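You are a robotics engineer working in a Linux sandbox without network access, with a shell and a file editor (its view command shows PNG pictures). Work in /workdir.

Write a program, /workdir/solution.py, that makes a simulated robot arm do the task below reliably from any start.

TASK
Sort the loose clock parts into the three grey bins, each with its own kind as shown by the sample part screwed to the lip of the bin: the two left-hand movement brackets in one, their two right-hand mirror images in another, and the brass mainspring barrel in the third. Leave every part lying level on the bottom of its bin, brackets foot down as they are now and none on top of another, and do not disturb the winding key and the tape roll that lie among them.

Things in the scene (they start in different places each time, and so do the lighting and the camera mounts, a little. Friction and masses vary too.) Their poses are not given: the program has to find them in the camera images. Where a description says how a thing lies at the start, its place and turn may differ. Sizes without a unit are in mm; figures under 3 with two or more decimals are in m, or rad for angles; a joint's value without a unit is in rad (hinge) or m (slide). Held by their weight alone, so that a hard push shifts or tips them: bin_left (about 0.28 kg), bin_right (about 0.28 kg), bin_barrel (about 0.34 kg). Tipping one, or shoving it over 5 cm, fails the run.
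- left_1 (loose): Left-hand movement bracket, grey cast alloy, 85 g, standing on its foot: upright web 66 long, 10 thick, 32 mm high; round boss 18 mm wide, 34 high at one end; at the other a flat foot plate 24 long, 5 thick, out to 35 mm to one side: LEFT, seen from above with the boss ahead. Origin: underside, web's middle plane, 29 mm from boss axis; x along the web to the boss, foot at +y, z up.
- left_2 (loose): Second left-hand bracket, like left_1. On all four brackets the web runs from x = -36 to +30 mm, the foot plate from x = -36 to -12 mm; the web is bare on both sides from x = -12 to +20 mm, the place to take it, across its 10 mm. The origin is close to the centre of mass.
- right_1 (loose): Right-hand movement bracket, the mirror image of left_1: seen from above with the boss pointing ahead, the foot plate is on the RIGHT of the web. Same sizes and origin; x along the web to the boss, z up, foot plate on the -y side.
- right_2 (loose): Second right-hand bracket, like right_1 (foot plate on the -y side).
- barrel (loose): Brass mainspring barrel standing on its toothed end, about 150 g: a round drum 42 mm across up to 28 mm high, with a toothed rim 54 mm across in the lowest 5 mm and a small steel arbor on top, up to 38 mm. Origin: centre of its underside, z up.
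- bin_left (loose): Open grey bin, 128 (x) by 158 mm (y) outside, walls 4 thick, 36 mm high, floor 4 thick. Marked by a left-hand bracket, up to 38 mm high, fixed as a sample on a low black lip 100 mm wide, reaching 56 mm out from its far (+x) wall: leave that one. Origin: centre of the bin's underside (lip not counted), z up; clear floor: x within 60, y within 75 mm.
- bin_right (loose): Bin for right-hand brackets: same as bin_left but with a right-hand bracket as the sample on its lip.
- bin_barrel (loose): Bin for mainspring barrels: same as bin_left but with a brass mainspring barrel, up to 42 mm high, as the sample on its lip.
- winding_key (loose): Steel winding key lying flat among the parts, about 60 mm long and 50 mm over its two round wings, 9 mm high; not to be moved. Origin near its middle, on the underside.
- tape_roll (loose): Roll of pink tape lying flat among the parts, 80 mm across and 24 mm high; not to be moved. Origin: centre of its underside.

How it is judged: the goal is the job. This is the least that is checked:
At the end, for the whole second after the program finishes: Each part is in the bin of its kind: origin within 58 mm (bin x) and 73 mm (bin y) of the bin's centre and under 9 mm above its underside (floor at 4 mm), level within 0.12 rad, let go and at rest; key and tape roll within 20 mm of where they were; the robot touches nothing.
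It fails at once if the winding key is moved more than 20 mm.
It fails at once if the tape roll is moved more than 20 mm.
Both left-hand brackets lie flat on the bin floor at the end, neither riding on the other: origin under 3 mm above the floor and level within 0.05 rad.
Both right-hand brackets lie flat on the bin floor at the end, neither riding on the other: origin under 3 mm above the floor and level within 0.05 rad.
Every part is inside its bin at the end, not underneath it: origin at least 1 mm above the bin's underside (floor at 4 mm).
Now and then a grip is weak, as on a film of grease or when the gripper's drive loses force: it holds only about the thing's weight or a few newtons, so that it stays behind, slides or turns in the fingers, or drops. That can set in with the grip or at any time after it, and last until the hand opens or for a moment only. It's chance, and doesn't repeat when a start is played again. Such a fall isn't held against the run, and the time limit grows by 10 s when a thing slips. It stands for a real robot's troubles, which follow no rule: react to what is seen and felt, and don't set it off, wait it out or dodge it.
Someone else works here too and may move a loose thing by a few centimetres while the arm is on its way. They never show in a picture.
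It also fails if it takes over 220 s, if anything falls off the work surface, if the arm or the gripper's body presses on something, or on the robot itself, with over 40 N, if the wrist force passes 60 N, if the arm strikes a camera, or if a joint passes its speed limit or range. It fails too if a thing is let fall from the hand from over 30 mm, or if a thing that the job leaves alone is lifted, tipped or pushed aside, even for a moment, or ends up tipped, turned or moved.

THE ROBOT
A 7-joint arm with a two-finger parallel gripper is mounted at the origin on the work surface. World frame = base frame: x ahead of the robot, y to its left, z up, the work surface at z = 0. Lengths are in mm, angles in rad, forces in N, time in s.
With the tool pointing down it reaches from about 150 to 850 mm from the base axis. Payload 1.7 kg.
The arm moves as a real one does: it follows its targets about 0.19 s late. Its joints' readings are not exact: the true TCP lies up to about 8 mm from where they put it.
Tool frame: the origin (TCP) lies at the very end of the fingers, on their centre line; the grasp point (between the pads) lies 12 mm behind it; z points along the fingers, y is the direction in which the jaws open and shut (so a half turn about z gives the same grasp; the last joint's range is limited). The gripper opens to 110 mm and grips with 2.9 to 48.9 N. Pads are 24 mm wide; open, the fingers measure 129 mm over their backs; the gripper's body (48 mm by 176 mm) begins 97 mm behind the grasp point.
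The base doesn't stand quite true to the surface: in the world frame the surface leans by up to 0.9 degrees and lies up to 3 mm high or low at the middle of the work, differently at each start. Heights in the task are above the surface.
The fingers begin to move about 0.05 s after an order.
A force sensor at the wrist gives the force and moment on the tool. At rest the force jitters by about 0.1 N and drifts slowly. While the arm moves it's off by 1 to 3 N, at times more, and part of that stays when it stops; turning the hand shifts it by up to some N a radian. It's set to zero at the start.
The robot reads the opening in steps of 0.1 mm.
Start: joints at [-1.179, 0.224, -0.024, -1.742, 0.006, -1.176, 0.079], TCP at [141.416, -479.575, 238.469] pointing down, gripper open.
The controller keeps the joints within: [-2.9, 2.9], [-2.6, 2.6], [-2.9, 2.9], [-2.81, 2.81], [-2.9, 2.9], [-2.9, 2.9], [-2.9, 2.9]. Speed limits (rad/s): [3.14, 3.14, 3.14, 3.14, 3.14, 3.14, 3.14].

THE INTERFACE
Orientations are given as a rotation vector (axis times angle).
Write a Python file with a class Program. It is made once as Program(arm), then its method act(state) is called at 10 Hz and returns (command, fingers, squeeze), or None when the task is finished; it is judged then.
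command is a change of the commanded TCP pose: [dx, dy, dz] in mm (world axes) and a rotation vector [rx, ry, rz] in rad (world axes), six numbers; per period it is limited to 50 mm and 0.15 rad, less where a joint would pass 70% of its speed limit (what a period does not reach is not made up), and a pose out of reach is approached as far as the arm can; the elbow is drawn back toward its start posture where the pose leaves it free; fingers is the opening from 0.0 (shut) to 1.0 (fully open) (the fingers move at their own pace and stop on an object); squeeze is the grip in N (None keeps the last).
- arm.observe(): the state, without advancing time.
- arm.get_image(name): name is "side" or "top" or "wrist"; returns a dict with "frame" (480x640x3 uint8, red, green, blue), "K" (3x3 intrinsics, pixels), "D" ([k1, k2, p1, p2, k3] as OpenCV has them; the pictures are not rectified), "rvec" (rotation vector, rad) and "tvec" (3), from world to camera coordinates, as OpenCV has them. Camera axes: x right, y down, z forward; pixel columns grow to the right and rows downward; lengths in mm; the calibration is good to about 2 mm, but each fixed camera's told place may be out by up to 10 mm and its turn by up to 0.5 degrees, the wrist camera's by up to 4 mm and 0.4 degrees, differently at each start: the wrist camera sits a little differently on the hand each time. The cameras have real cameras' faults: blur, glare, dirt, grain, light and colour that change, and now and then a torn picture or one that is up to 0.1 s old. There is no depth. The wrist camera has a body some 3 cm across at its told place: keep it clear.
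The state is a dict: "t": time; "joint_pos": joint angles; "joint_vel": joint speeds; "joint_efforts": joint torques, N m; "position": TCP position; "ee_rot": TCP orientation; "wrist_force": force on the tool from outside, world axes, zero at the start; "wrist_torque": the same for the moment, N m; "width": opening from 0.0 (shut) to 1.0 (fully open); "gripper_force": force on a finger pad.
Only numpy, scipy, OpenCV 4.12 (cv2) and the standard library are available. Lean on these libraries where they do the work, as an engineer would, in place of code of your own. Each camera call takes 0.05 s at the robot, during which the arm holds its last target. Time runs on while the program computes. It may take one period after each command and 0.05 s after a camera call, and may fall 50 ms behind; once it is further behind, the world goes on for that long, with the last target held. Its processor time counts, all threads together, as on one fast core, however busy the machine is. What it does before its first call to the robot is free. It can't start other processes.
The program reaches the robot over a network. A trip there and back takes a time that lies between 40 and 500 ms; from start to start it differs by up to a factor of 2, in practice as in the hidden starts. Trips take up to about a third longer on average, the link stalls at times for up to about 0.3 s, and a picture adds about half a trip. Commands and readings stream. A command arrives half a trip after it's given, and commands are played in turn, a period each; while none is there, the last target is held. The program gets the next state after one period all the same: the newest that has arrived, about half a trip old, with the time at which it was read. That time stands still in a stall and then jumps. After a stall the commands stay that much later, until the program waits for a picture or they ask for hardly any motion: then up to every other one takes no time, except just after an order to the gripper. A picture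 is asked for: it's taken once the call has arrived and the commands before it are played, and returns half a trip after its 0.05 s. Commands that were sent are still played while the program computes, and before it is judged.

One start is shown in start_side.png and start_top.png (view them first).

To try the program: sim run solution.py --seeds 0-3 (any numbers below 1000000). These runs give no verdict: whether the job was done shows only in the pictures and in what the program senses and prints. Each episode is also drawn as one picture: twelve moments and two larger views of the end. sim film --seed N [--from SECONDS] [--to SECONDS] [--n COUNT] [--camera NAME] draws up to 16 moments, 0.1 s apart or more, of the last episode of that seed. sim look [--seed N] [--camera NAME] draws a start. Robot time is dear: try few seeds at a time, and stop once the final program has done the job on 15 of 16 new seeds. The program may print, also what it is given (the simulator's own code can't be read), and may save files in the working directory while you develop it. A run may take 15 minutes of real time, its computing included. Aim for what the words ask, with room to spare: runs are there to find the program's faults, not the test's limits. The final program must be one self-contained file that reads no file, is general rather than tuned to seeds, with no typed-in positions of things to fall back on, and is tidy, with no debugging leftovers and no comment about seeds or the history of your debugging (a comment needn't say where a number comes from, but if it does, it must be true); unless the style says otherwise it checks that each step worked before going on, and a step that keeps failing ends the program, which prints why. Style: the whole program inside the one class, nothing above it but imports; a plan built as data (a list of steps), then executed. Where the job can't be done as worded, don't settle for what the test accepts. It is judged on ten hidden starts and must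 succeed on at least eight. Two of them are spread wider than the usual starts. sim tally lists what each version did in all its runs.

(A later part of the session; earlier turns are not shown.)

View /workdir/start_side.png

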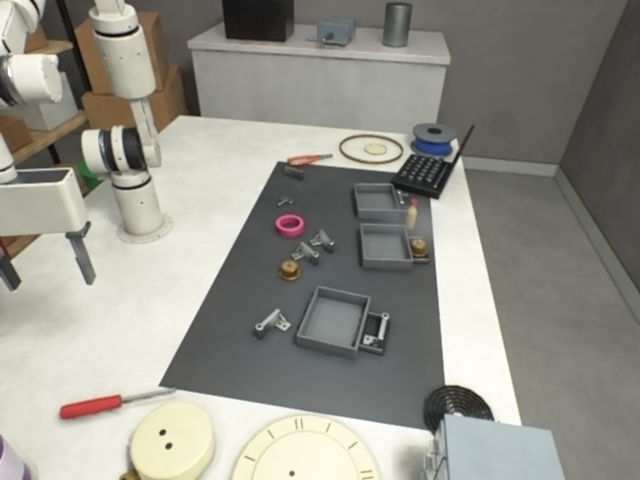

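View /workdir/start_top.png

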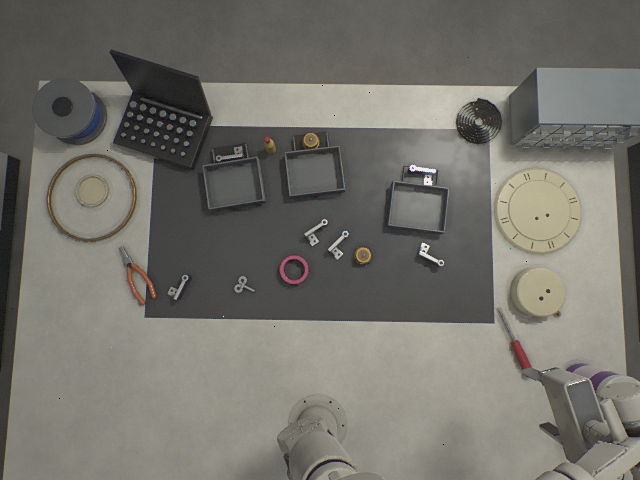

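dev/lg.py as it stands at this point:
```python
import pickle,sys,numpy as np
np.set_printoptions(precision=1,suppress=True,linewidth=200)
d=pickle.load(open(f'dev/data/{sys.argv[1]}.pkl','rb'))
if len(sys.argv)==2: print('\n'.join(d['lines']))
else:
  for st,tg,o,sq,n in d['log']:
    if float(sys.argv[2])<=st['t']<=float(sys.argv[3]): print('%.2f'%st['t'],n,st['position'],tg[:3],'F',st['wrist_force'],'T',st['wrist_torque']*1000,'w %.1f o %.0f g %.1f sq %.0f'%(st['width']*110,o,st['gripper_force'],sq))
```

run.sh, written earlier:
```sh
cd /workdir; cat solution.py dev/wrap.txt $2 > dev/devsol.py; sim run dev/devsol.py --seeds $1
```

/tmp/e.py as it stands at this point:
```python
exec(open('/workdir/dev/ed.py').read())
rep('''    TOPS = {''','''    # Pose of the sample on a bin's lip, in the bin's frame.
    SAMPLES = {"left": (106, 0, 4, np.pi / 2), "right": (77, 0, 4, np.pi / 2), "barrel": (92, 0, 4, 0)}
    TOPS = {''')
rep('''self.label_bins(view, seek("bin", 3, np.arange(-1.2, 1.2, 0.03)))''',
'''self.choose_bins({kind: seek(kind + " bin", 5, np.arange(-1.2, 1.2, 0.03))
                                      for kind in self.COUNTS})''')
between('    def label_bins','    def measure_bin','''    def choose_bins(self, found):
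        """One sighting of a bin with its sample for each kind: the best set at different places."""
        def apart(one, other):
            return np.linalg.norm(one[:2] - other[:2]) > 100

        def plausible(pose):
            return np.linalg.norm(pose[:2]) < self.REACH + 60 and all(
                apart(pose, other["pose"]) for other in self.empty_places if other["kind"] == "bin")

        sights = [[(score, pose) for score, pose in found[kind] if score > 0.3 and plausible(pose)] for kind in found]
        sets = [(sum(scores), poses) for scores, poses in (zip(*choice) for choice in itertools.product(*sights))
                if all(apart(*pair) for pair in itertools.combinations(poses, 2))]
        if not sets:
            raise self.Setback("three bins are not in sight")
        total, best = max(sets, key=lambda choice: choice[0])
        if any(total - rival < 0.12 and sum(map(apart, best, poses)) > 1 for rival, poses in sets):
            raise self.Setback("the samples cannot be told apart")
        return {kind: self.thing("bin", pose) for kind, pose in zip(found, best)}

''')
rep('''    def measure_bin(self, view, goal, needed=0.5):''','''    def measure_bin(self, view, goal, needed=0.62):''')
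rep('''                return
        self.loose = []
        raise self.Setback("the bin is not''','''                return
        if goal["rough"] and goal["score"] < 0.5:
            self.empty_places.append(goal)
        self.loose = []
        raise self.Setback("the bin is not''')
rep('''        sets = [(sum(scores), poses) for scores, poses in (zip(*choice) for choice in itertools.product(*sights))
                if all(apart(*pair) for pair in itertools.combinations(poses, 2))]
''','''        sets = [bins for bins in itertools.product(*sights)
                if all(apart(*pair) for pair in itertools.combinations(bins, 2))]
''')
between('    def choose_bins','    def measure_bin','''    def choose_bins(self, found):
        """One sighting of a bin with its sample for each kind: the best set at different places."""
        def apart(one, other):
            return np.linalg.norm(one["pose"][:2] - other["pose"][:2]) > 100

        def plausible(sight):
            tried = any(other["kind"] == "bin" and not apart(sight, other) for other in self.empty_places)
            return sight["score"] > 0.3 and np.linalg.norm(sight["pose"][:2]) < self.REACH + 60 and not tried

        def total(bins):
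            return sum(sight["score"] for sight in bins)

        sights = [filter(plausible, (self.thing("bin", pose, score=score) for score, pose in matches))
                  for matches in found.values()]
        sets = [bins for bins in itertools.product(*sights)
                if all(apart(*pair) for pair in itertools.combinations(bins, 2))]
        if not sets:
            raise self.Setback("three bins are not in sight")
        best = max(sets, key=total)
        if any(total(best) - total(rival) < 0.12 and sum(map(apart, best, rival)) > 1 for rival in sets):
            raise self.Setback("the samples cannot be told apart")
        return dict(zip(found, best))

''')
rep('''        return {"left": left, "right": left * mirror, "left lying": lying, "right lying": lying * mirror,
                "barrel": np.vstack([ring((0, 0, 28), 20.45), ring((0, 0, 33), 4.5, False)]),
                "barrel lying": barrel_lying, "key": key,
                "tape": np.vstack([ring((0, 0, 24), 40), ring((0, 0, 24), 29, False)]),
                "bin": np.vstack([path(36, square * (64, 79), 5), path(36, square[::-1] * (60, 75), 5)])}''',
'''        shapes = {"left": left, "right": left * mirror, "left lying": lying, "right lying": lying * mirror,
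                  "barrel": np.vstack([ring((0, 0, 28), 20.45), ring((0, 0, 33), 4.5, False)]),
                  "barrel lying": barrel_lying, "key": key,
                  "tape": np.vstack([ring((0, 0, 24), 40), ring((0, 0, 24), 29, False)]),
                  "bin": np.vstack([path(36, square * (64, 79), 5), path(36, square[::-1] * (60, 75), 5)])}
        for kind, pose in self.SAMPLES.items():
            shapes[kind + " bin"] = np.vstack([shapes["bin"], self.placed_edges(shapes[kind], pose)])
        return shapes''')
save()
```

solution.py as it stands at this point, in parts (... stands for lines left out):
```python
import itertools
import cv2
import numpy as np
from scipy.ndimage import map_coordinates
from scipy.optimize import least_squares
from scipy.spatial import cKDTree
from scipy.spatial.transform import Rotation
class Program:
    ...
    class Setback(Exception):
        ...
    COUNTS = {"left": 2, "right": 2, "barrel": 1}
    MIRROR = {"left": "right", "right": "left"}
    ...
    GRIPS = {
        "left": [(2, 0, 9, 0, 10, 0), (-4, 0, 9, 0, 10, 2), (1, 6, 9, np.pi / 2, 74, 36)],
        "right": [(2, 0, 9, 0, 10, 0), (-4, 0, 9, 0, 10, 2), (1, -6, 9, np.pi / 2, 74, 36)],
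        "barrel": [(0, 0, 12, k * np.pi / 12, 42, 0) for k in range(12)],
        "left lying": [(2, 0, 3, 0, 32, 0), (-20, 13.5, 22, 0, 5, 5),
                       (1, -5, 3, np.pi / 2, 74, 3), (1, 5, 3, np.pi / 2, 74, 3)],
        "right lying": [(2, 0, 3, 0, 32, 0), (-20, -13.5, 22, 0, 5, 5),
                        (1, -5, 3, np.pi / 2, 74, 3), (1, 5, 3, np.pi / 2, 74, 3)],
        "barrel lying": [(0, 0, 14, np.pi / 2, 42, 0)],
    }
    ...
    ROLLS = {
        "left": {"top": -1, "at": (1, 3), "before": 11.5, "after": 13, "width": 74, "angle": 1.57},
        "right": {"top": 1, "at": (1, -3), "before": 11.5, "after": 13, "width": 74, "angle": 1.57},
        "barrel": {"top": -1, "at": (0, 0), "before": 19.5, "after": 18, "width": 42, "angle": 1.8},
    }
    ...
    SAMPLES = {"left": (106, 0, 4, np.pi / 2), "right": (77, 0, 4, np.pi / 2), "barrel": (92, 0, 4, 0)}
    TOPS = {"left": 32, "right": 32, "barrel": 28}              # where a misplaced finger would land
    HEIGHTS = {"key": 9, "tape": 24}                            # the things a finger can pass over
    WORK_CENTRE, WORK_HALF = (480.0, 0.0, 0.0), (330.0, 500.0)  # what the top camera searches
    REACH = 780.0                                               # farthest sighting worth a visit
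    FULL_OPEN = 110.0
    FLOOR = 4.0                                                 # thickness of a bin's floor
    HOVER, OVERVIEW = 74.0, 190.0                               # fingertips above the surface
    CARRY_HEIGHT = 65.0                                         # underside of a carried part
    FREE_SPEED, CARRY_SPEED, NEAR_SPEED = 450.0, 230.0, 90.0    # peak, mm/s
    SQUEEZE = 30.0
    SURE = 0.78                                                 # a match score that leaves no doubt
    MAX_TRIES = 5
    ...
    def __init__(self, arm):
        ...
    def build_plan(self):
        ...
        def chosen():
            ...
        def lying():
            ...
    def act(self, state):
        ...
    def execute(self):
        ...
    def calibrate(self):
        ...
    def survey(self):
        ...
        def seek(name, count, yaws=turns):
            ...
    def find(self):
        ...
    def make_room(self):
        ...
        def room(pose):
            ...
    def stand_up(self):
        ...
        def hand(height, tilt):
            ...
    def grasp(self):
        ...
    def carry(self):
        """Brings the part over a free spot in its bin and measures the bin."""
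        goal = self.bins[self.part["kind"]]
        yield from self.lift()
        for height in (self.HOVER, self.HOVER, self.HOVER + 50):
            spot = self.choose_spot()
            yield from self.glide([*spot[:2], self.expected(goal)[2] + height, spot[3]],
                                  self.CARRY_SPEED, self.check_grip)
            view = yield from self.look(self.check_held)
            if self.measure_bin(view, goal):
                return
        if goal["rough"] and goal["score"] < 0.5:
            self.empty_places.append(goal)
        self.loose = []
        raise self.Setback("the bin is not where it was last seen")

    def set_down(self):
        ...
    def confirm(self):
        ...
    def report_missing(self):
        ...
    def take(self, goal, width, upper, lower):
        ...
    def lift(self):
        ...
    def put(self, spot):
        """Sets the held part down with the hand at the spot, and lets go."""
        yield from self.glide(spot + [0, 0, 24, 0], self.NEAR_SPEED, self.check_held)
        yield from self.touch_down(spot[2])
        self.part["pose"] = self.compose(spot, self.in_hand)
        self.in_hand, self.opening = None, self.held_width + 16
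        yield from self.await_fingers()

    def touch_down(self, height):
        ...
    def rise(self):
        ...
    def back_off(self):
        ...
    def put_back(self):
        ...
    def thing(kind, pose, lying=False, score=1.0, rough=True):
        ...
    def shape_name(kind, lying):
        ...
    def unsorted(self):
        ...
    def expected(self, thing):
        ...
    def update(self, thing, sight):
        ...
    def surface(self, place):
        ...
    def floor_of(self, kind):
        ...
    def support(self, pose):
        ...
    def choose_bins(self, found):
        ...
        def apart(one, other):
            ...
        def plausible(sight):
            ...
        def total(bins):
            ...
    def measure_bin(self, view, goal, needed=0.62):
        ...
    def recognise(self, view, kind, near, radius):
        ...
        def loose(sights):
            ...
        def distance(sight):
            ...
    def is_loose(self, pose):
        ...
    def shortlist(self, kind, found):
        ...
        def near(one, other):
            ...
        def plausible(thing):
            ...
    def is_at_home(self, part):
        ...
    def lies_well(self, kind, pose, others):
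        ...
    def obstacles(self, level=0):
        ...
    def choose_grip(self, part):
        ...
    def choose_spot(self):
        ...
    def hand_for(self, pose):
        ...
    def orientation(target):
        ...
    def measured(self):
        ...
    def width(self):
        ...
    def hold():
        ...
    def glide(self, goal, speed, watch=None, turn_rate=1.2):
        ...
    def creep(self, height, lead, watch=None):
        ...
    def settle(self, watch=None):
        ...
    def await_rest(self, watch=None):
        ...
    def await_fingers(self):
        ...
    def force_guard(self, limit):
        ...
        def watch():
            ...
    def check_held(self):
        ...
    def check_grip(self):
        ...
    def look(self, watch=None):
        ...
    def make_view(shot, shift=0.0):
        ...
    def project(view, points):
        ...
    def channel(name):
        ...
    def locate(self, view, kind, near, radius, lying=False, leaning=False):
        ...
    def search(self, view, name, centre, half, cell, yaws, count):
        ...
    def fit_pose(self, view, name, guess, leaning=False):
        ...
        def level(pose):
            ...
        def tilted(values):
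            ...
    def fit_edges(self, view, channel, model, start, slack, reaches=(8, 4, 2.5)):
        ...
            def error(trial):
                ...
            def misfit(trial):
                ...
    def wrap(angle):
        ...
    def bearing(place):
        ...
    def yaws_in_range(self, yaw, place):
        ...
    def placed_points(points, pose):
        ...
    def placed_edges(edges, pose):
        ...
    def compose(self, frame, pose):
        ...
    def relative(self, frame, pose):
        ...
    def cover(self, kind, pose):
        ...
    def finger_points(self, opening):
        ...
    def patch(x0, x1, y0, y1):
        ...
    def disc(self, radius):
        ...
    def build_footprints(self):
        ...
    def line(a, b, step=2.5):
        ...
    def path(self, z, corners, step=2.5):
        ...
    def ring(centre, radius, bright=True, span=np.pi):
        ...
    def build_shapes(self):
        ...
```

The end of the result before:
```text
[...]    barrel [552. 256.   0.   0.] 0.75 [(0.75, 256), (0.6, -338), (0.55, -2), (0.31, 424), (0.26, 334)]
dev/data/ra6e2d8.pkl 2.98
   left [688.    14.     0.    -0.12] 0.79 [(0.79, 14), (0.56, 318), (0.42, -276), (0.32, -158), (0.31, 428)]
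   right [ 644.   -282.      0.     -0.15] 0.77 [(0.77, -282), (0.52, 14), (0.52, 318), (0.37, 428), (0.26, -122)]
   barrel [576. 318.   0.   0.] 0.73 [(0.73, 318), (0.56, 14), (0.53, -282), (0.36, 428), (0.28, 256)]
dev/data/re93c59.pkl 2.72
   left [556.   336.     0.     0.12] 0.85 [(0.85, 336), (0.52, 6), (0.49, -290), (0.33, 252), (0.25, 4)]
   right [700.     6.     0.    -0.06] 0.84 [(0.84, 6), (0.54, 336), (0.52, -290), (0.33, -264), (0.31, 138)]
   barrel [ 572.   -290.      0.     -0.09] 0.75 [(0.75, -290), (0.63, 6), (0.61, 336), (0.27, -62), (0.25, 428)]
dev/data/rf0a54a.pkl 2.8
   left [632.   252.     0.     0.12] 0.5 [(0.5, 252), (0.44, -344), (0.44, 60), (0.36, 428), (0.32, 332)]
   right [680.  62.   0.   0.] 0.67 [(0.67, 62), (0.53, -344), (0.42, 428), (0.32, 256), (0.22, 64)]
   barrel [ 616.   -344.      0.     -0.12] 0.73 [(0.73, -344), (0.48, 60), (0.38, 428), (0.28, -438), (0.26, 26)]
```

```bash
cd /workdir && cat > dev/t14.py <<'E'
import pickle,sys,numpy as np,cv2,glob,time
sys.path.insert(0,'.'); sys.path.insert(0,'dev'); from solution import Program; from v15 import Program as Old
cv2.setNumThreads(1)
np.set_printoptions(precision=2,suppress=True,linewidth=200)
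sh=dict(pickle.load(open(glob.glob('dev/data/probe*')[0],'rb'))[1][0][1]); p=Program(None); o=Old(None)
for n in range(int(sys.argv[1]),int(sys.argv[2])):
    sh['frame']=cv2.imread(f'pics/look_{n}.png')[...,::-1].copy(); v=p.make_view(sh)
    S=lambda k,c:p.search(v,k,np.array(p.WORK_CENTRE),p.WORK_HALF,2.,np.arange(-1.2,1.2,.03),c)
    try: B=p.choose_bins({k:S(k+' bin',5) for k in p.COUNTS})
    except p.Setback as e: print(n,'NEW FAIL',e); continue
    try: O=o.label_bins(v,S('bin',3)); same=all(np.linalg.norm(O[k]['pose'][:2]-B[k]['pose'][:2])<8 for k in B)
    except o.Setback as e: same=str(e)
    print(n,same,[(round(b['score'],2),int(b['pose'][0]),int(b['pose'][1])) for b in B.values()],flush=True)
E
nproc; for r in "8 28" "28 48" "48 68" "68 88"; do timeout 600 python3 dev/t14.py $r > /tmp/o_${r// /_}.txt & done; wait; cat /tmp/o_8_28.txt /tmp/o_28_48.txt /tmp/o_48_68.txt /tmp/o_68_88.txt
```

```text
4
8 True [(0.68, 666, 62), (0.74, 606, -344), (0.64, 584, 386)]
9 True [(0.68, 570, 368), (0.85, 700, 26), (0.71, 556, -262)]
10 True [(0.72, 682, -10), (0.69, 604, -238), (0.74, 620, 282)]
11 True [(0.77, 642, 70), (0.79, 580, -328), (0.76, 584, 344)]
12 True [(0.71, 548, 248), (0.8, 610, -44), (0.74, 542, -328)]
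13 True [(0.82, 684, 24), (0.7, 632, -270), (0.64, 582, 334)]
14 True [(0.71, 636, 42), (0.73, 464, -338), (0.57, 548, 338)]
15 True [(0.7, 618, -314), (0.78, 696, 34), (0.68, 648, 284)]
16 True [(0.76, 620, 288), (0.74, 704, -50), (0.43, 594, -334)]
17 True [(0.73, 548, 74), (0.79, 556, -352), (0.6, 476, 354)]
18 True [(0.72, 548, 270), (0.85, 676, 0), (0.84, 502, -324)]
19 True [(0.76, 512, 360), (0.84, 696, 60), (0.77, 504, -242)]
20 True [(0.6, 490, -294), (0.72, 652, 82), (0.79, 506, 312)]
21 True [(0.69, 544, 390), (0.76, 662, 86), (0.64, 534, -228)]
22 True [(0.7, 566, 126), (0.67, 522, 396), (0.81, 462, -166)]
23 True [(0.67, 710, 2), (0.73, 532, 236), (0.58, 628, -288)]
24 True [(0.74, 538, 322), (0.61, 590, -368), (0.71, 616, 12)]
25 True [(0.69, 528, 290), (0.82, 570, -334), (0.75, 620, 0)]
26 True [(0.68, 694, -10), (0.66, 574, -354), (0.66, 604, 276)]
27 True [(0.71, 546, -330), (0.78, 702, 42), (0.77, 560, 254)]
28 True [(0.72, 620, 254), (0.84, 578, -362), (0.78, 700, -46)]
29 True [(0.74, 566, -16), (0.59, 552, -326), (0.68, 490, 272)]
30 True [(0.74, 514, -222), (0.68, 582, 338), (0.71, 626, 114)]
31 True [(0.74, 700, -16), (0.79, 620, -352), (0.55, 616, 296)]
32 True [(0.75, 636, -344), (0.81, 696, -36), (0.67, 650, 268)]
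33 True [(0.71, 580, -312), (0.8, 604, -74), (0.7, 632, 296)]
34 True [(0.69, 540, 336), (0.77, 574, -374), (0.71, 628, 42)]
35 True [(0.8, 632, 42), (0.63, 578, -310), (0.76, 552, 372)]
36 True [(0.56, 554, 338), (0.69, 642, 88), (0.67, 526, -294)]
37 True [(0.79, 526, -232), (0.81, 688, 110), (0.77, 532, 350)]
38 True [(0.76, 654, 278), (0.72, 624, -106), (0.57, 636, -362)]
39 False [(0.76, 526, 292), (0.77, 606, 40), (0.47, 508, -302)]
40 True [(0.68, 544, -262), (0.73, 692, 126), (0.75, 568, 348)]
41 True [(0.86, 588, 302), (0.82, 586, -292), (0.85, 652, 4)]
42 True [(0.77, 706, -4), (0.77, 638, 206), (0.71, 586, -312)]
43 True [(0.73, 600, 226), (0.8, 684, 18), (0.51, 590, -388)]
44 True [(0.76, 566, 308), (0.62, 688, -24), (0.72, 516, -262)]
45 True [(0.83, 564, -302), (0.82, 570, 6), (0.77, 604, 288)]
46 True [(0.68, 528, 224), (0.72, 724, -114), (0.67, 512, -396)]
47 True [(0.76, 602, -346), (0.78, 638, -14), (0.77, 612, 272)]
48 True [(0.71, 542, 294), (0.75, 634, -82), (0.81, 506, -292)]
49 True [(0.64, 590, 340), (0.84, 464, -182), (0.75, 656, 32)]
50 True [(0.74, 480, 320), (0.79, 688, -48), (0.8, 482, -300)]
51 True [(0.55, 538, -342), (0.73, 682, -126), (0.74, 558, 274)]
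52 True [(0.72, 564, 348), (0.73, 594, -262), (0.69, 682, 66)]
53 True [(0.76, 666, -2), (0.68, 604, -356), (0.79, 578, 298)]
54 True [(0.63, 534, -284), (0.78, 624, 290), (0.64, 620, -2)]
55 True [(0.71, 548, 308), (0.71, 626, 28), (0.62, 550, -294)]
56 True [(0.64, 680, 16), (0.74, 560, 332), (0.55, 588, -280)]
57 True [(0.75, 662, 110), (0.83, 504, 328), (0.76, 574, -162)]
58 three bins are not in sight [(0.72, 606, 50), (0.49, 626, -342), (0.69, 560, 380)]
59 True [(0.65, 672, -6), (0.63, 622, -334), (0.64, 592, 286)]
60 True [(0.78, 586, 292), (0.65, 598, -232), (0.68, 684, -12)]
61 True [(0.64, 568, -390), (0.77, 648, -14), (0.8, 590, 226)]
62 True [(0.81, 522, 236), (0.85, 574, -312), (0.84, 590, -46)]
63 True [(0.71, 624, -316), (0.77, 620, 228), (0.7, 684, -22)]
64 True [(0.74, 580, -68), (0.72, 604, -364), (0.65, 510, 234)]
65 True [(0.83, 654, -40), (0.86, 582, -362), (0.78, 570, 270)]
66 True [(0.71, 566, 342), (0.73, 602, 132), (0.71, 536, -288)]
67 True [(0.72, 584, -306), (0.75, 668, 24), (0.52, 606, 304)]
68 True [(0.78, 592, -332), (0.57, 566, 406), (0.78, 680, -40)]
69 True [(0.78, 704, 56), (0.84, 630, 270), (0.78, 598, -268)]
70 True [(0.76, 662, 24), (0.91, 538, 352), (0.66, 576, -270)]
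71 True [(0.79, 580, 252), (0.79, 688, -8), (0.78, 558, -342)]
72 True [(0.71, 668, -70), (0.84, 556, -336), (0.71, 584, 216)]
73 True [(0.7, 568, 304), (0.74, 606, 50), (0.77, 558, -278)]
74 True [(0.69, 580, 384), (0.72, 720, 44), (0.71, 554, -222)]
75 True [(0.51, 598, 294), (0.79, 638, -58), (0.7, 610, -302)]
76 True [(0.55, 524, -360), (0.59, 688, 66), (0.64, 518, 278)]
77 True [(0.72, 586, 298), (0.76, 538, -352), (0.66, 658, -14)]
78 True [(0.8, 562, -344), (0.62, 612, 292), (0.74, 666, -42)]
79 True [(0.78, 600, 258), (0.79, 518, -400), (0.74, 664, -30)]
80 True [(0.62, 532, -324), (0.79, 664, -6), (0.72, 518, 296)]
81 True [(0.75, 618, 252), (0.82, 682, 46), (0.76, 618, -348)]
82 True [(0.7, 650, -44), (0.68, 506, 364), (0.66, 558, -356)]
83 True [(0.73, 554, -342), (0.83, 682, 46), (0.76, 572, 284)]
84 True [(0.84, 688, -20), (0.79, 638, -288), (0.88, 588, 300)]
85 True [(0.66, 700, -6), (0.66, 600, -372), (0.49, 628, 286)]
86 True [(0.55, 538, 382), (0.74, 588, -350), (0.71, 630, 54)]
87 True [(0.74, 644, 72), (0.62, 622, -250), (0.71, 552, 370)]
```

```bash
cd /workdir && python3 -c "
import cv2,numpy as np
cv2.imwrite('m.png',np.vstack([cv2.resize(cv2.imread(f'pics/look_{n}.png')[60:330,70:570],None,fx=2,fy=2) for n in (39,58)]))"
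```

View /workdir/m.png

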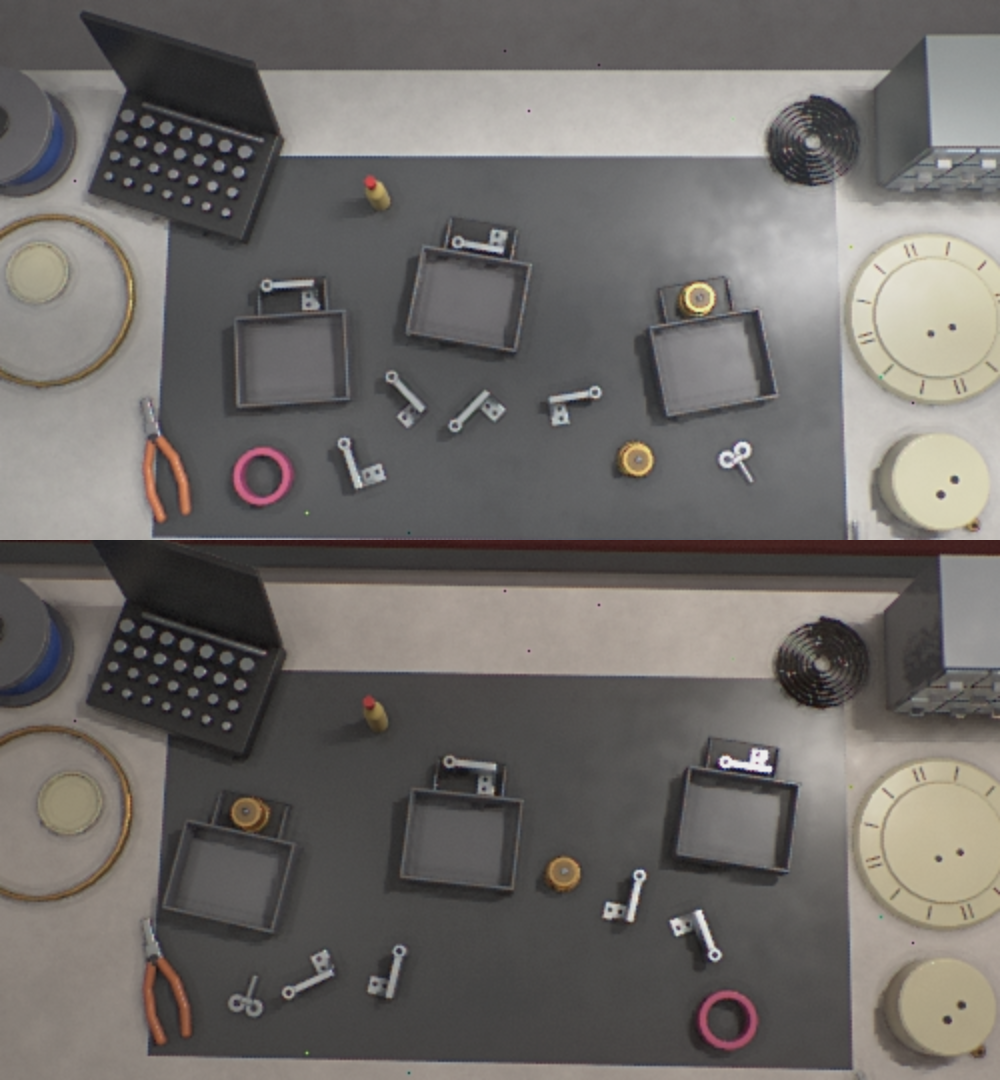

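```bash
cd /workdir && python3 - <<'E'
s=open('dev/wrap.txt').read()
s=s.replace("""    def label_bins(s,view,found):
        s.say('binscores',np.array([f[0] for f in found])); return super().label_bins(view,found)
""","""    def measure_bin(s,view,goal,*a):
        r=super().measure_bin(view,goal,*a); print(f"{s.state['t']:.0f} bin",goal['pose'],r,round(goal['score'],2)); return r
""")
open('dev/wrap.txt','w').write(s)
E
bash dev/run.sh 215,311,330 2>&1 | tail -70
```

```text
seed 215: ran (108.87 s, 3.44 s of it while the program computed)
  peaks (forces smoothed over 0.04 s; joint_speed as a share of its limit): {'wrist_N': 13.69, 'joint_speed': 0.35}; upsets: ['left_1 was moved 25 mm at 27.0 s']
  printed:
    tag r5e2b21
    17 bin [681.19  51.05  -6.37   0.03] True 0.92
    26 bin [681.41  50.54  -5.78   0.03] True 0.87
    36 bin [681.75  50.71  -5.31   0.03] True 0.93
    45 bin [681.32  50.52  -5.84   0.03] True 0.86
    57 bin [632.95 244.01  -6.58   0.14] True 0.93
    67 bin [632.95 243.54  -6.21   0.13] True 0.86
    69.0 moved? left True [-15.57  19.04   1.94  -0.05]
    78 bin [633.24 243.79  -6.13   0.13] True 0.97
    87 bin [632.98 243.58  -6.25   0.13] True 0.87
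    99 bin [ 614.18 -353.46   -3.64   -0.11] True 0.91
    107 bin [ 614.03 -353.86   -2.41   -0.11] True 0.86
    107.2 s: all parts are in their bins
    {'left': [[0.6, 28.9, -0.4, 0.0], [1.5, -29.0, -2.6, -3.1]], 'right': [[-0.3, -28.0, 2.3, 0.0], [-0.6, 40.6, 0.8, -0.0]], 'barrel': [[0.6, 0.1, -0.8, 0.1]]}
seed 311: ran (126.87 s, 2.4 s of it while the program computed)
  peaks (forces smoothed over 0.04 s; joint_speed as a share of its limit): {'wrist_N': 10.91, 'joint_speed': 0.41}
  printed:
    tag r832619
    17 bin [618.79  36.8   -3.44  -0.18] True 0.99
    27 bin [618.93  36.74  -3.17  -0.18] True 0.99
    38 bin [534.26 285.57  -5.75   0.07] True 0.99
    48 bin [534.36 285.58  -5.49   0.07] True 1.0
    60 bin [534.4  285.52  -5.08   0.07] True 0.93
    70 bin [534.38 285.56  -5.53   0.07] True 1.0
    82 bin [619.01  36.74  -2.93  -0.18] True 0.86
    91 bin [618.96  36.72  -3.22  -0.18] True 0.98
    98.8 s: carry failed: the grip is only 8.9 N
    100.7 s: putting the part back failed: the part slipped out of the fingers
    115 bin [ 528.22 -304.24   -0.59    0.18] True 1.0
    125 bin [ 528.39 -304.2    -0.49    0.18] True 0.99
    125.2 s: all parts are in their bins
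    {'left': [[-0.1, 29.2, -2.0, 0.0], [0.8, -29.0, 1.5, 3.1]], 'right': [[-0.3, 40.9, -0.1, -0.0], [-0.1, -29.2, 0.4, 0.0]], 'barrel': [[-0.4, -0.6, -1.3, -0.2]]}
seed 330: ran (113.96 s, 3.41 s of it while the program computed)
  peaks (forces smoothed over 0.04 s; joint_speed as a share of its limit): {'wrist_N': 11.4, 'joint_speed': 0.52}
  printed:
    tag rfa2b8b
    16 bin [ 619.13 -331.31   -7.55   -0.14] True 0.95
    26 bin [ 618.91 -331.21   -7.64   -0.14] True 0.96
    37 bin [587.16  51.93  -6.27  -0.09] True 0.96
    46 bin [587.37  51.8   -6.28  -0.09] True 1.0
    57 bin [587.64  51.73  -6.01  -0.1 ] True 0.93
    66 bin [587.35  51.73  -6.1   -0.1 ] True 0.98
    80 bin [ 618.71 -330.92   -7.95   -0.14] True 0.99
    90 bin [ 618.91 -331.16   -7.75   -0.14] True 0.98
    103 bin [532.68 372.55  -5.7   -0.2 ] True 0.99
    112 bin [532.75 372.53  -5.2   -0.2 ] True 0.99
    112.3 s: all parts are in their bins
    {'left': [[-0.3, 28.5, 2.2, 0.0], [-0.6, -40.7, 2.1, 0.0]], 'right': [[1.3, 28.2, -0.3, -3.1], [1.2, -41.2, -0.2, -3.1]], 'barrel': [[0.2, -0.1, -0.5, 0.2]]}
seed 215 drawn, picture: /workdir/pics/film_44_215.png
seed 311 drawn, picture: /workdir/pics/film_44_311.png
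seed 330 drawn, picture: /workdir/pics/film_44_330.png
3 run
```

```bash
cd /workdir && python3 dev/lg.py r832619 93 104 | cut -c1-190; sim film --seed 311 --from 96.5 --to 102 --n 12 --camera wrist; sim tally | tail -8
```

```text
93.65 grasp [ 395.3 -199.1   72.9] [ 395.  -198.7   70.6] F [ 0.1  0.2 -0.2] T [-3.6 -6.8 -8.4] w 110.0 o 68 g 0.0 sq 30
93.75 grasp [ 395.3 -199.1   72.9] [ 394.3 -198.5   65.1] F [-0.   0.2  0. ] T [ 6.7 -1.2 -5.1] w 110.0 o 68 g 0.0 sq 30
93.85 grasp [ 395.3 -199.1   72.9] [ 393.4 -198.2   57.6] F [ 0.2  0.3 -0.3] T [-11.7 -15.2 -19.5] w 110.0 o 68 g 0.0 sq 30
93.94 grasp [ 395.3 -199.1   72.9] [ 392.4 -198.    50.1] F [0.  0.2 0.1] T [ -5.4 -13.7  -0.5] w 110.0 o 68 g 0.0 sq 30
94.05 grasp [ 395.3 -199.1   72.9] [ 391.8 -197.8   44.6] F [-0.   0.1 -0.1] T [-3.5 -1.4  6.9] w 110.0 o 68 g 0.0 sq 30
94.14 grasp [ 395.4 -199.1   72.8] [ 391.5 -197.7   42.6] F [0.1 0.2 0. ] T [  2.8 -17.  -15.1] w 106.5 o 68 g 0.0 sq 30
94.26 grasp [ 395.6 -199.2   72. ] [ 391.5 -197.7   42.6] F [-0.2  0.   0.2] T [ -1.  -17.6 -14.3] w 90.0 o 68 g 0.0 sq 30
94.36 grasp [ 395.3 -199.2   68.5] [ 391.5 -197.7   42.6] F [-0.4 -0.1  0.8] T [  8.9   1.6 -10.6] w 74.3 o 68 g 0.0 sq 30
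94.46 grasp [ 394.2 -199.1   62.3] [ 391.5 -197.7   39.6] F [-0.5  0.1 -0.3] T [ 3.  -0.1 -5.2] w 68.8 o 68 g 0.0 sq 30
94.55 grasp [ 393.1 -198.7   55.8] [ 391.5 -197.7   33.6] F [ 0.4  0.2 -0.5] T [ 8.5 -0.6 -8. ] w 68.2 o 68 g 0.0 sq 30
94.66 grasp [ 392.  -198.2   49. ] [ 391.5 -197.7   30.6] F [-0.3  0.2 -0.6] T [  4.8  11.3 -15.1] w 68.1 o 68 g 0.0 sq 30
94.75 grasp [ 391.6 -198.    45.4] [ 391.5 -197.7   30.6] F [-0.   0.3  0. ] T [-22.8  -9.7  -9.5] w 68.1 o 68 g 0.0 sq 30
94.84 grasp [ 391.5 -198.    43.8] [ 391.5 -197.7   30.6] F [ 0.1  0.4 -0.1] T [ 5.4 11.4 -0.8] w 67.9 o 68 g 0.0 sq 30
94.95 grasp [ 391.7 -198.1   43.1] [ 391.5 -197.7   30.6] F [0.2 0.3 0.2] T [-1.1  0.2  1.2] w 67.9 o 68 g 0.0 sq 30
95.04 grasp [ 392.  -198.2   41.6] [ 391.5 -197.7   30.6] F [ 0.4 -0.   0.3] T [-3.4 22.  -1.4] w 67.9 o 68 g 0.0 sq 30
95.15 grasp [ 391.9 -198.1   37.5] [ 391.5 -197.7   30.6] F [-0.1  0.3  0.4] T [-2.   2.5  1.5] w 67.9 o 68 g 0.0 sq 30
95.26 grasp [ 391.4 -197.9   33.4] [ 391.5 -197.7   30.6] F [ 0.1  0.1 -0.3] T [-17.9   8.8 -17. ] w 67.9 o 68 g 0.0 sq 30
95.36 grasp [ 391.3 -197.9   31.6] [ 391.5 -197.7   30.6] F [-0.1  0.3  0. ] T [-3.5 18.9 -8. ] w 67.9 o 68 g 0.0 sq 30
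95.45 grasp [ 391.5 -198.    31.1] [ 391.5 -197.7   30.6] F [ 0.  -0.1  0.1] T [-1.2  9.9 -2. ] w 67.9 o 68 g 0.0 sq 30
95.55 grasp [ 391.6 -197.9   31. ] [ 391.5 -197.7   28.1] F [-0.3  0.1  0.1] T [ 7.3  4.6 -7.6] w 67.9 o 68 g 0.0 sq 30
95.65 grasp [ 391.7 -197.9   31. ] [ 391.5 -197.7   26. ] F [-0.1  0.1  0. ] T [ 0.9 31.8  0.4] w 67.9 o 68 g 0.0 sq 30
95.75 grasp [ 391.7 -197.8   30.9] [ 391.5 -197.7   25.9] F [-0.1 -0.1 -0. ] T [-11.1  12.8   0.4] w 67.9 o 68 g 0.0 sq 30
95.85 grasp [ 391.6 -197.8   30.8] [ 391.5 -197.7   25.8] F [-0.4 -0.   0.2] T [-3.  25.9  5.6] w 67.9 o 68 g 0.0 sq 30
95.94 grasp [ 391.6 -197.9   30.8] [ 391.5 -197.7   25.8] F [-0.3  0.2 -0. ] T [ -9.9  -4.  -13.5] w 67.9 o 68 g 0.0 sq 30
96.05 grasp [ 391.7 -197.9   30.7] [ 391.5 -197.7   25.7] F [-0.2  0.2  0.2] T [ -8.9  13.4 -28.4] w 67.9 o 68 g 0.0 sq 30
96.15 grasp [ 391.8 -198.    29.6] [ 391.5 -197.7   24.6] F [-0.1  0.3  0.2] T [ 6.4 14.9 -9.5] w 67.9 o 68 g 0.0 sq 30
96.25 grasp [ 391.6 -197.9   27.8] [ 391.5 -197.7   23.6] F [ 0.3 -0.   0.4] T [-4.4 -5.1 -9.1] w 67.9 o 68 g 0.0 sq 30
96.35 grasp [ 391.4 -197.9   26.6] [ 391.5 -197.7   23.6] F [-0.3  0.2  0.1] T [-10.2   0.2  -7.1] w 67.9 o 68 g 0.0 sq 30
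96.44 grasp [ 391.5 -197.9   26.2] [ 391.5 -197.7   23.6] F [-0.2  0.3 -0.2] T [ -0.6  -0.1 -10.8] w 67.9 o 68 g 0.0 sq 30
96.55 grasp [ 391.6 -198.    26.1] [ 391.5 -197.7   23.6] F [-0.2  0.2 -0. ] T [ -3.    0.9 -11.1] w 67.9 o 68 g 0.0 sq 30
96.65 grasp [ 391.6 -198.    26. ] [ 391.5 -197.7   23.6] F [-0.3  0.1 -0. ] T [  6.4  15.9 -15.1] w 67.9 o 68 g 0.0 sq 30
96.75 grasp [ 391.7 -198.    25.4] [ 391.5 -197.7   23.6] F [-0.1  0.2  0. ] T [ -2.6  10.7 -15.9] w 67.9 o 68 g 0.0 sq 30
96.86 grasp [ 391.6 -198.    24.5] [ 391.5 -197.7   20.3] F [-0.3  0.3 -0.1] T [ 1.9 -9.8  1.7] w 67.9 o 68 g 0.0 sq 30
96.95 grasp [ 391.5 -198.    24. ] [ 391.5 -197.7   13.8] F [-0.3 -0.  -0.1] T [ 3.5 -0.1 -7.5] w 67.9 o 68 g 0.0 sq 30
97.05 grasp [ 391.6 -198.    23.9] [ 391.5 -197.7   10.6] F [-0.1 -0.1 -0. ] T [  4.7  18.4 -15.6] w 67.9 o 68 g 0.0 sq 30
97.15 grasp [ 391.5 -198.    23.8] [ 391.5 -197.7   10.6] F [-0.1  0.3  0.2] T [-5.6 21.7  4.5] w 67.9 o 68 g 0.0 sq 30
97.25 grasp [ 391.6 -198.    23.8] [ 391.5 -197.7   10.6] F [-0.2  0.  -0.1] T [-4.6 -6.5  1.7] w 67.9 o 68 g 0.0 sq 30
97.35 grasp [ 391.7 -198.    23.7] [ 391.5 -197.7   10.6] F [-0.  -0.   0.4] T [-2.   1.3  5. ] w 67.9 o 68 g 0.0 sq 30
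97.45 grasp [ 391.9 -198.1   22. ] [ 391.5 -197.7   10.6] F [-0.1  0.3  0.1] T [  2.6  23.4 -11.6] w 67.9 o 68 g 0.0 sq 30
97.54 grasp [ 391.8 -198.2   18.3] [ 391.5 -197.7   10.6] F [-0.   0.1 -0.3] T [ -2.7   0.7 -20. ] w 67.9 o 68 g 0.0 sq 30
97.65 grasp [ 391.3 -198.1   13.7] [ 391.5 -197.7   10.6] F [ 0.3  0.7 -0. ] T [  1.2  -1.3 -23.1] w 67.9 o 68 g 0.0 sq 30
97.75 grasp [ 391.2 -198.    11.6] [ 391.5 -197.7   10.6] F [ 0.2  0.4 -0.1] T [  4.7   9.3 -22.9] w 67.9 o 68 g 0.0 sq 30
97.86 grasp [ 391.5 -198.    11.1] [ 391.5 -197.7   10.6] F [-0.   0.3  0.1] T [-11.1  -0.6  -4.8] w 67.9 o 68 g 0.0 sq 30
97.95 grasp [ 391.6 -198.1   11. ] [ 391.5 -197.7   10.6] F [-0.2  0.2  0. ] T [ -4.5   7.7 -27.3] w 67.9 o 0 g 0.0 sq 30
98.03 grasp [ 391.6 -198.1   11. ] [ 391.5 -197.7   10.6] F [-0.2  0.1 -0.1] T [-14.4  -3.    0.9] w 67.9 o 0 g 0.0 sq 30
98.15 grasp [ 391.6 -198.    10.9] [ 391.5 -197.7   10.6] F [ 0.1  0.3 -0.1] T [ 1.5  2.7 -7.5] w 67.9 o 0 g 0.0 sq 30
98.25 grasp [ 391.6 -198.    10.9] [ 391.5 -197.7   10.6] F [-0.2  0.   0. ] T [ 6.1  4.9 -0.9] w 67.9 o 0 g 0.0 sq 30
98.36 grasp [ 391.6 -198.    10.9] [ 391.5 -197.7   10.6] F [-0.2  0.1 -0. ] T [-14.4  19.4 -28.5] w 67.9 o 0 g 0.0 sq 30
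98.45 grasp [ 391.6 -198.    10.8] [ 391.5 -197.7   10.6] F [-0.4  0.1  0.1] T [ -3.3  13.2 -11.4] w 64.6 o 0 g 0.0 sq 30
98.54 grasp [ 391.6 -198.    10.8] [ 391.5 -197.7   10.6] F [ 0.   0.2 -0.1] T [  4.2   0.9 -17.3] w 51.9 o 0 g 0.0 sq 30
98.66 grasp [ 391.6 -197.9   10.8] [ 391.5 -197.7   10.6] F [-0.2  0.4  0.5] T [ 1.3  8.4 -6.8] w 41.3 o 0 g 30.0 sq 30
98.75 carry [ 391.6 -198.    10.8] [ 391.5 -197.7   13.1] F [-0.4  0.5  0.7] T [-31.9  39.9  10.2] w 41.3 o 0 g 30.0 sq 30
98.85 carry [ 391.6 -197.9   10.8] [ 391.5 -197.7   13.1] F [-0.3  0.1  0.8] T [-16.4  35.7   9. ] w 41.6 o 0 g 8.9 sq 30
98.96 carry [ 391.6 -197.9   10.8] [ 391.5 -197.7   13.1] F [-0.5  0.3  0.7] T [-29.   60.1   3.1] w 41.6 o 0 g 6.4 sq 30
99.04 carry [ 391.6 -197.9   10.8] [ 391.5 -197.7   13.1] F [-0.3  0.1  0.6] T [-28.4  64.2  -1.1] w 41.6 o 0 g 6.3 sq 30
99.13 carry [ 391.6 -197.9   10.8] [ 391.5 -197.7   13.1] F [-0.4  0.5  0.7] T [-28.4  49.5 -23.2] w 41.6 o 0 g 6.3 sq 30
99.24 carry [ 391.6 -197.9   10.8] [ 391.5 -197.7   13.1] F [-0.4  0.1  0.7] T [-44.3  56.2   5. ] w 41.6 o 0 g 6.3 sq 30
99.34 carry [ 391.4 -197.9   11. ] [ 391.5 -197.7   13.1] F [-0.2  0.1 -0.4] T [-39.5 -23.2   2. ] w 41.6 o 0 g 6.3 sq 30
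99.45 carry [ 391.  -197.7   11.9] [ 391.5 -197.7   13.1] F [-0.4  0.  -0.3] T [-42.5 -17.5 -14.1] w 41.6 o 0 g 6.3 sq 30
99.55 carry [ 390.9 -197.7   12.4] [ 391.5 -197.7   13.1] F [-0.2  0.2 -0.4] T [-22.2  -3.   -5. ] w 41.6 o 0 g 6.3 sq 30
99.63 carry [ 390.9 -197.7   12.7] [ 391.5 -197.7   13.1] F [-0.3  0.5 -0.8] T [16.3 -5.8 -1. ] w 41.6 o 0 g 6.3 sq 30
99.75 carry [ 390.9 -197.7   12.9] [ 391.5 -197.7   16.2] F [ 0.2  0.5 -0.5] T [ 41.3  -9.3 -15.4] w 41.6 o 0 g 6.3 sq 30
99.85 carry [ 391.  -197.8   13. ] [ 391.5 -197.7   23.8] F [-0.2  0.4 -0.4] T [ 23.1  26.5 -13.6] w 41.6 o 0 g 6.3 sq 30
99.95 carry [ 391.3 -197.9   13.1] [ 391.5 -197.7   31.4] F [-0.3  0.3 -0.7] T [ 1.4 50.2  3.5] w 41.6 o 0 g 6.3 sq 30
100.06 carry [ 391.4 -197.9   13.2] [ 391.5 -197.7   34.6] F [-0.4  0.3 -0.5] T [13.3 59.6 -9.8] w 41.6 o 0 g 6.3 sq 30
100.15 carry [ 391.4 -198.    13.2] [ 391.5 -197.7   34.6] F [-0.3  0.3 -0.6] T [-2.1 42.6 -1.9] w 41.6 o 0 g 6.3 sq 30
100.24 carry [ 391.5 -198.    13.4] [ 391.5 -197.7   34.6] F [-0.2  0.2 -0.5] T [  2.6   9.5 -24.5] w 41.6 o 0 g 6.3 sq 30
100.35 carry [ 391.4 -198.    15. ] [ 391.5 -197.7   34.6] F [-0.5  0.1 -0.6] T [-60.5  26.9  -6.5] w 41.6 o 0 g 6.3 sq 30
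100.44 carry [ 391.5 -197.7   18.9] [ 391.5 -197.7   34.6] F [-0.3  0.1 -0.1] T [-73.3  12.1 -21.2] w 41.5 o 0 g 6.3 sq 30
100.56 carry [ 391.9 -197.7   26.4] [ 391.5 -197.7   34.6] F [-0.3  0.2 -0.6] T [15.1 -7.1 -6.2] w 40.9 o 0 g 6.3 sq 30
100.66 carry [ 392.4 -198.3   31.8] [ 391.5 -197.7   34.6] F [-0.2  0.2  0.1] T [  7.2 -20.5  17.6] w 11.8 o 26 g 0.0 sq 30
100.74 carry [ 392.2 -198.    33.7] [ 391.5 -197.7   34.6] F [-0.5  0.6  0.1] T [ -6.9  -6.3 -12.6] w 2.0 o 26 g 0.0 sq 30
100.86 carry [ 391.7 -197.8   34.4] [ 391.5 -197.7   34.6] F [-0.2  0.2 -0. ] T [  6.2 -13.4 -14.1] w 0.4 o 26 g 0.0 sq 30
100.95 carry [ 391.5 -197.8   34.5] [ 391.5 -197.7   34.6] F [-0.1  0.3 -0.1] T [ -7.3   1.3 -12. ] w 0.4 o 26 g 0.0 sq 30
101.05 carry [ 391.5 -197.8   34.6] [ 391.5 -197.7   34.6] F [-0.1  0.1 -0.2] T [-10.1   5.   -2.5] w 0.4 o 26 g 0.0 sq 30
101.15 carry [ 391.5 -197.8   34.7] [ 391.5 -197.7   34.6] F [ 0.   0.3 -0.3] T [-3.5 -5.  11.3] w 3.9 o 26 g 0.0 sq 30
101.24 carry [ 391.5 -197.9   34.7] [ 391.5 -197.7   34.6] F [-0.1  0.2 -0.1] T [ 5.7 -4.7 -0.3] w 16.6 o 26 g 0.0 sq 30
101.33 carry [ 391.6 -197.9   34.8] [ 391.5 -197.7   38.2] F [-0.1  0.2 -0.3] T [-8.3 -3.3 -7.2] w 24.4 o 26 g 0.0 sq 30
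101.45 carry [ 391.6 -197.9   34.8] [ 391.5 -197.7   47.7] F [-0.   0.1 -0.2] T [  5.    6.3 -17.2] w 25.7 o 26 g 0.0 sq 30
101.56 carry [ 391.6 -198.    34.8] [ 391.5 -197.7   59.5] F [ 0.1  0.3 -0. ] T [ -8.6  -8.  -17.5] w 25.8 o 26 g 0.0 sq 30
101.65 carry [ 391.6 -198.    34.8] [ 391.5 -197.7   69. ] F [-0.3  0.5 -0.1] T [  0.8  -9.  -14.7] w 25.8 o 26 g 0.0 sq 30
101.76 carry [ 391.6 -198.    34.9] [ 391.5 -197.7   72.7] F [-0.3  0.3 -0.1] T [-11.9  -7.5 -16.4] w 25.8 o 26 g 0.0 sq 30
101.86 find [ 391.4 -198.    35.1] [ 391.6 -197.7   78.4] F [ 0.   0.2 -0.1] T [-0.3  0.8 -0.9] w 25.8 o 110 g 0.0 sq 30
101.94 find [ 391.1 -197.9   36.5] [ 391.7 -197.8   94.5] F [-0.1  0.2 -0.6] T [-14.2 -10.   -4.2] w 25.8 o 110 g 0.0 sq 30
102.06 find [ 391.2 -197.8   42.9] [ 391.9 -197.9  117.8] F [-0.3 -0.1 -0.4] T [ 4.6 17.8  3.9] w 25.8 o 110 g 0.0 sq 30
102.15 find [ 391.6 -197.9   51.5] [ 392.1 -198.1  143.6] F [-0.3  0.6  0.1] T [  4.2 -23.6   0.8] w 25.8 o 110 g 0.0 sq 30
102.25 find [ 392.1 -198.3   61.4] [ 392.2 -198.2  166.8] F [-0.1 -0.1  0.3] T [ -8.1   2.5 -18.6] w 25.8 o 110 g 0.0 sq 30
102.35 find [ 392.2 -198.3   68.6] [ 392.4 -198.3  182.9] F [-0.2 -0.1 -0.1] T [-13.6  -2.8  -5. ] w 29.3 o 110 g 0.0 sq 30
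102.45 find [ 391.6 -198.    74.5] [ 392.4 -198.3  188.7] F [-1.   0.2 -0.7] T [ -7.1  -1.6 -23.1] w 43.2 o 110 g 0.0 sq 30
102.54 find [ 391.1 -197.8   83.6] [ 392.4 -198.3  188.7] F [-0.1 -0.1 -1.2] T [  1.4   6.2 -11.5] w 57.7 o 110 g 0.0 sq 30
102.65 find [ 391.4 -198.   101.7] [ 392.4 -198.3  188.7] F [-0.1 -0.4 -0.2] T [ 1.7 16.6 -6. ] w 75.0 o 110 g 0.0 sq 30
102.76 find [ 392.2 -198.4  125.7] [ 392.4 -198.3  188.7] F [0.4 1.  0.5] T [ -2.3  -5.  -12.5] w 92.5 o 110 g 0.0 sq 30
102.85 find [ 392.9 -198.7  147.1] [ 392.4 -198.3  188.7] F [-1.   0.5 -0.2] T [-17.4   5.7  -3.4] w 105.9 o 110 g 0.0 sq 30
102.94 find [ 393.3 -198.9  165.6] [ 392.4 -198.3  188.7] F [ 0.1  0.7 -0.1] T [-13.2 -10.3 -18.5] w 109.4 o 110 g 0.0 sq 30
103.06 find [ 393.5 -199.   180.9] [ 392.4 -198.3  188.7] F [-0.3  0.1  0.3] T [-0.6 -4.7 -8.7] w 109.9 o 110 g 0.0 sq 30
103.16 find [ 392.9 -198.8  186. ] [ 392.4 -198.3  188.7] F [0.2 0.3 0.7] T [  1.6  -1.1 -11.4] w 110.0 o 110 g 0.0 sq 30
103.25 find [ 392.3 -198.7  187.3] [ 392.4 -198.3  188.7] F [-0.2  0.2  0.1] T [ -3.7  -4.2 -13.5] w 110.0 o 110 g 0.0 sq 30
103.99 find [ 392.6 -198.7  189. ] [ 392.6 -197.8  182.9] F [-0.1 -0.  -0.3] T [ 3.   7.6 -5.4] w 110.0 o 110 g 0.0 sq 30
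picture: /workdir/pics/part_6_311.png
version 11, dev/devsol.py: 1 runs, on seeds 10; peak wrist force 61 N, highest fall 24 mm, largest shift of a thing to be left alone 0 mm
version 12, dev/devsol.py: 2 runs, on seeds 13-14; peak wrist force 19 N, highest fall 32 mm, largest shift of a thing to be left alone 0 mm
version 13, dev/devsol.py: 1 runs, on seeds 10; peak wrist force 15 N, highest fall 23 mm, largest shift of a thing to be left alone 0 mm
version 14, solution.py: 4 runs, on seeds 100-103; peak wrist force 13 N, highest fall 0 mm, largest shift of a thing to be left alone 0 mm
version 15, solution.py: 16 runs, on seeds 200-215; peak wrist force 58 N, highest fall 0 mm, largest shift of a thing to be left alone 0 mm
version 16, dev/devsol.py: 1 runs, on seeds 215; peak wrist force 0 N, highest fall 0 mm, largest shift of a thing to be left alone 0 mm
version 17, dev/devsol.py: 3 runs, on seeds 215,311,330; peak wrist force 14 N, highest fall 0 mm, largest shift of a thing to be left alone 0 mm
The program as it stands hasn't run.
```

```bash
cd /workdir && python3 - <<'E'
exec(open('/workdir/dev/ed.py').read())
rep('''        yield from self.glide(spot + [0, 0, 24, 0], self.NEAR_SPEED, self.check_held)
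''','''        above = min(spot[2] + 24, self.target[2])
        yield from self.glide([*spot[:2], above, spot[3]], self.NEAR_SPEED, self.check_held)
''')
rep('''        if goal["rough"] and goal["score"] < 0.5:
            self.empty_places.append(goal)
''','''        if goal["rough"] and goal["score"] < 0.5:
            self.empty_places.append(goal)
''')
save()
E
awk 'length>120' solution.py; python3 -m pyflakes solution.py 2>/dev/null; cp solution.py dev/v16.py; sim run solution.py --seeds 400-403 2>&1 | tail -40
```

```text
seed 400: ran (119.17 s, 2.44 s of it while the program computed)
  peaks (forces smoothed over 0.04 s; joint_speed as a share of its limit): {'wrist_N': 10.6, 'joint_speed': 0.37}
  printed:
    117.5 s: all parts are in their bins
seed 401: ran (100.22 s, 2.69 s of it while the program computed)
  peaks (forces smoothed over 0.04 s; joint_speed as a share of its limit): {'wrist_N': 12.97, 'joint_speed': 0.37}; upsets: ['left_1 was moved 19 mm at 12.6 s']
  printed:
    98.7 s: all parts are in their bins
seed 402: ran (121.8 s, 2.59 s of it while the program computed)
  peaks (forces smoothed over 0.04 s; joint_speed as a share of its limit): {'wrist_N': 11.53, 'joint_speed': 0.36}; upsets: ['left_1 was moved 20 mm at 15.3 s']
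  printed:
    120.1 s: all parts are in their bins
seed 403: ran (119.41 s, 3.89 s of it while the program computed)
  peaks (forces smoothed over 0.04 s; joint_speed as a share of its limit): {'wrist_N': 13.52, 'joint_speed': 0.57}; upsets: ['left_1 was moved 28 mm at 31.9 s']
  printed:
    117.7 s: all parts are in their bins
seed 400 drawn, picture: /workdir/pics/film_48_400.png
seed 401 drawn, picture: /workdir/pics/film_48_401.png
seed 402 drawn, picture: /workdir/pics/film_48_402.png
seed 403 drawn, picture: /workdir/pics/film_48_403.png
4 run
```

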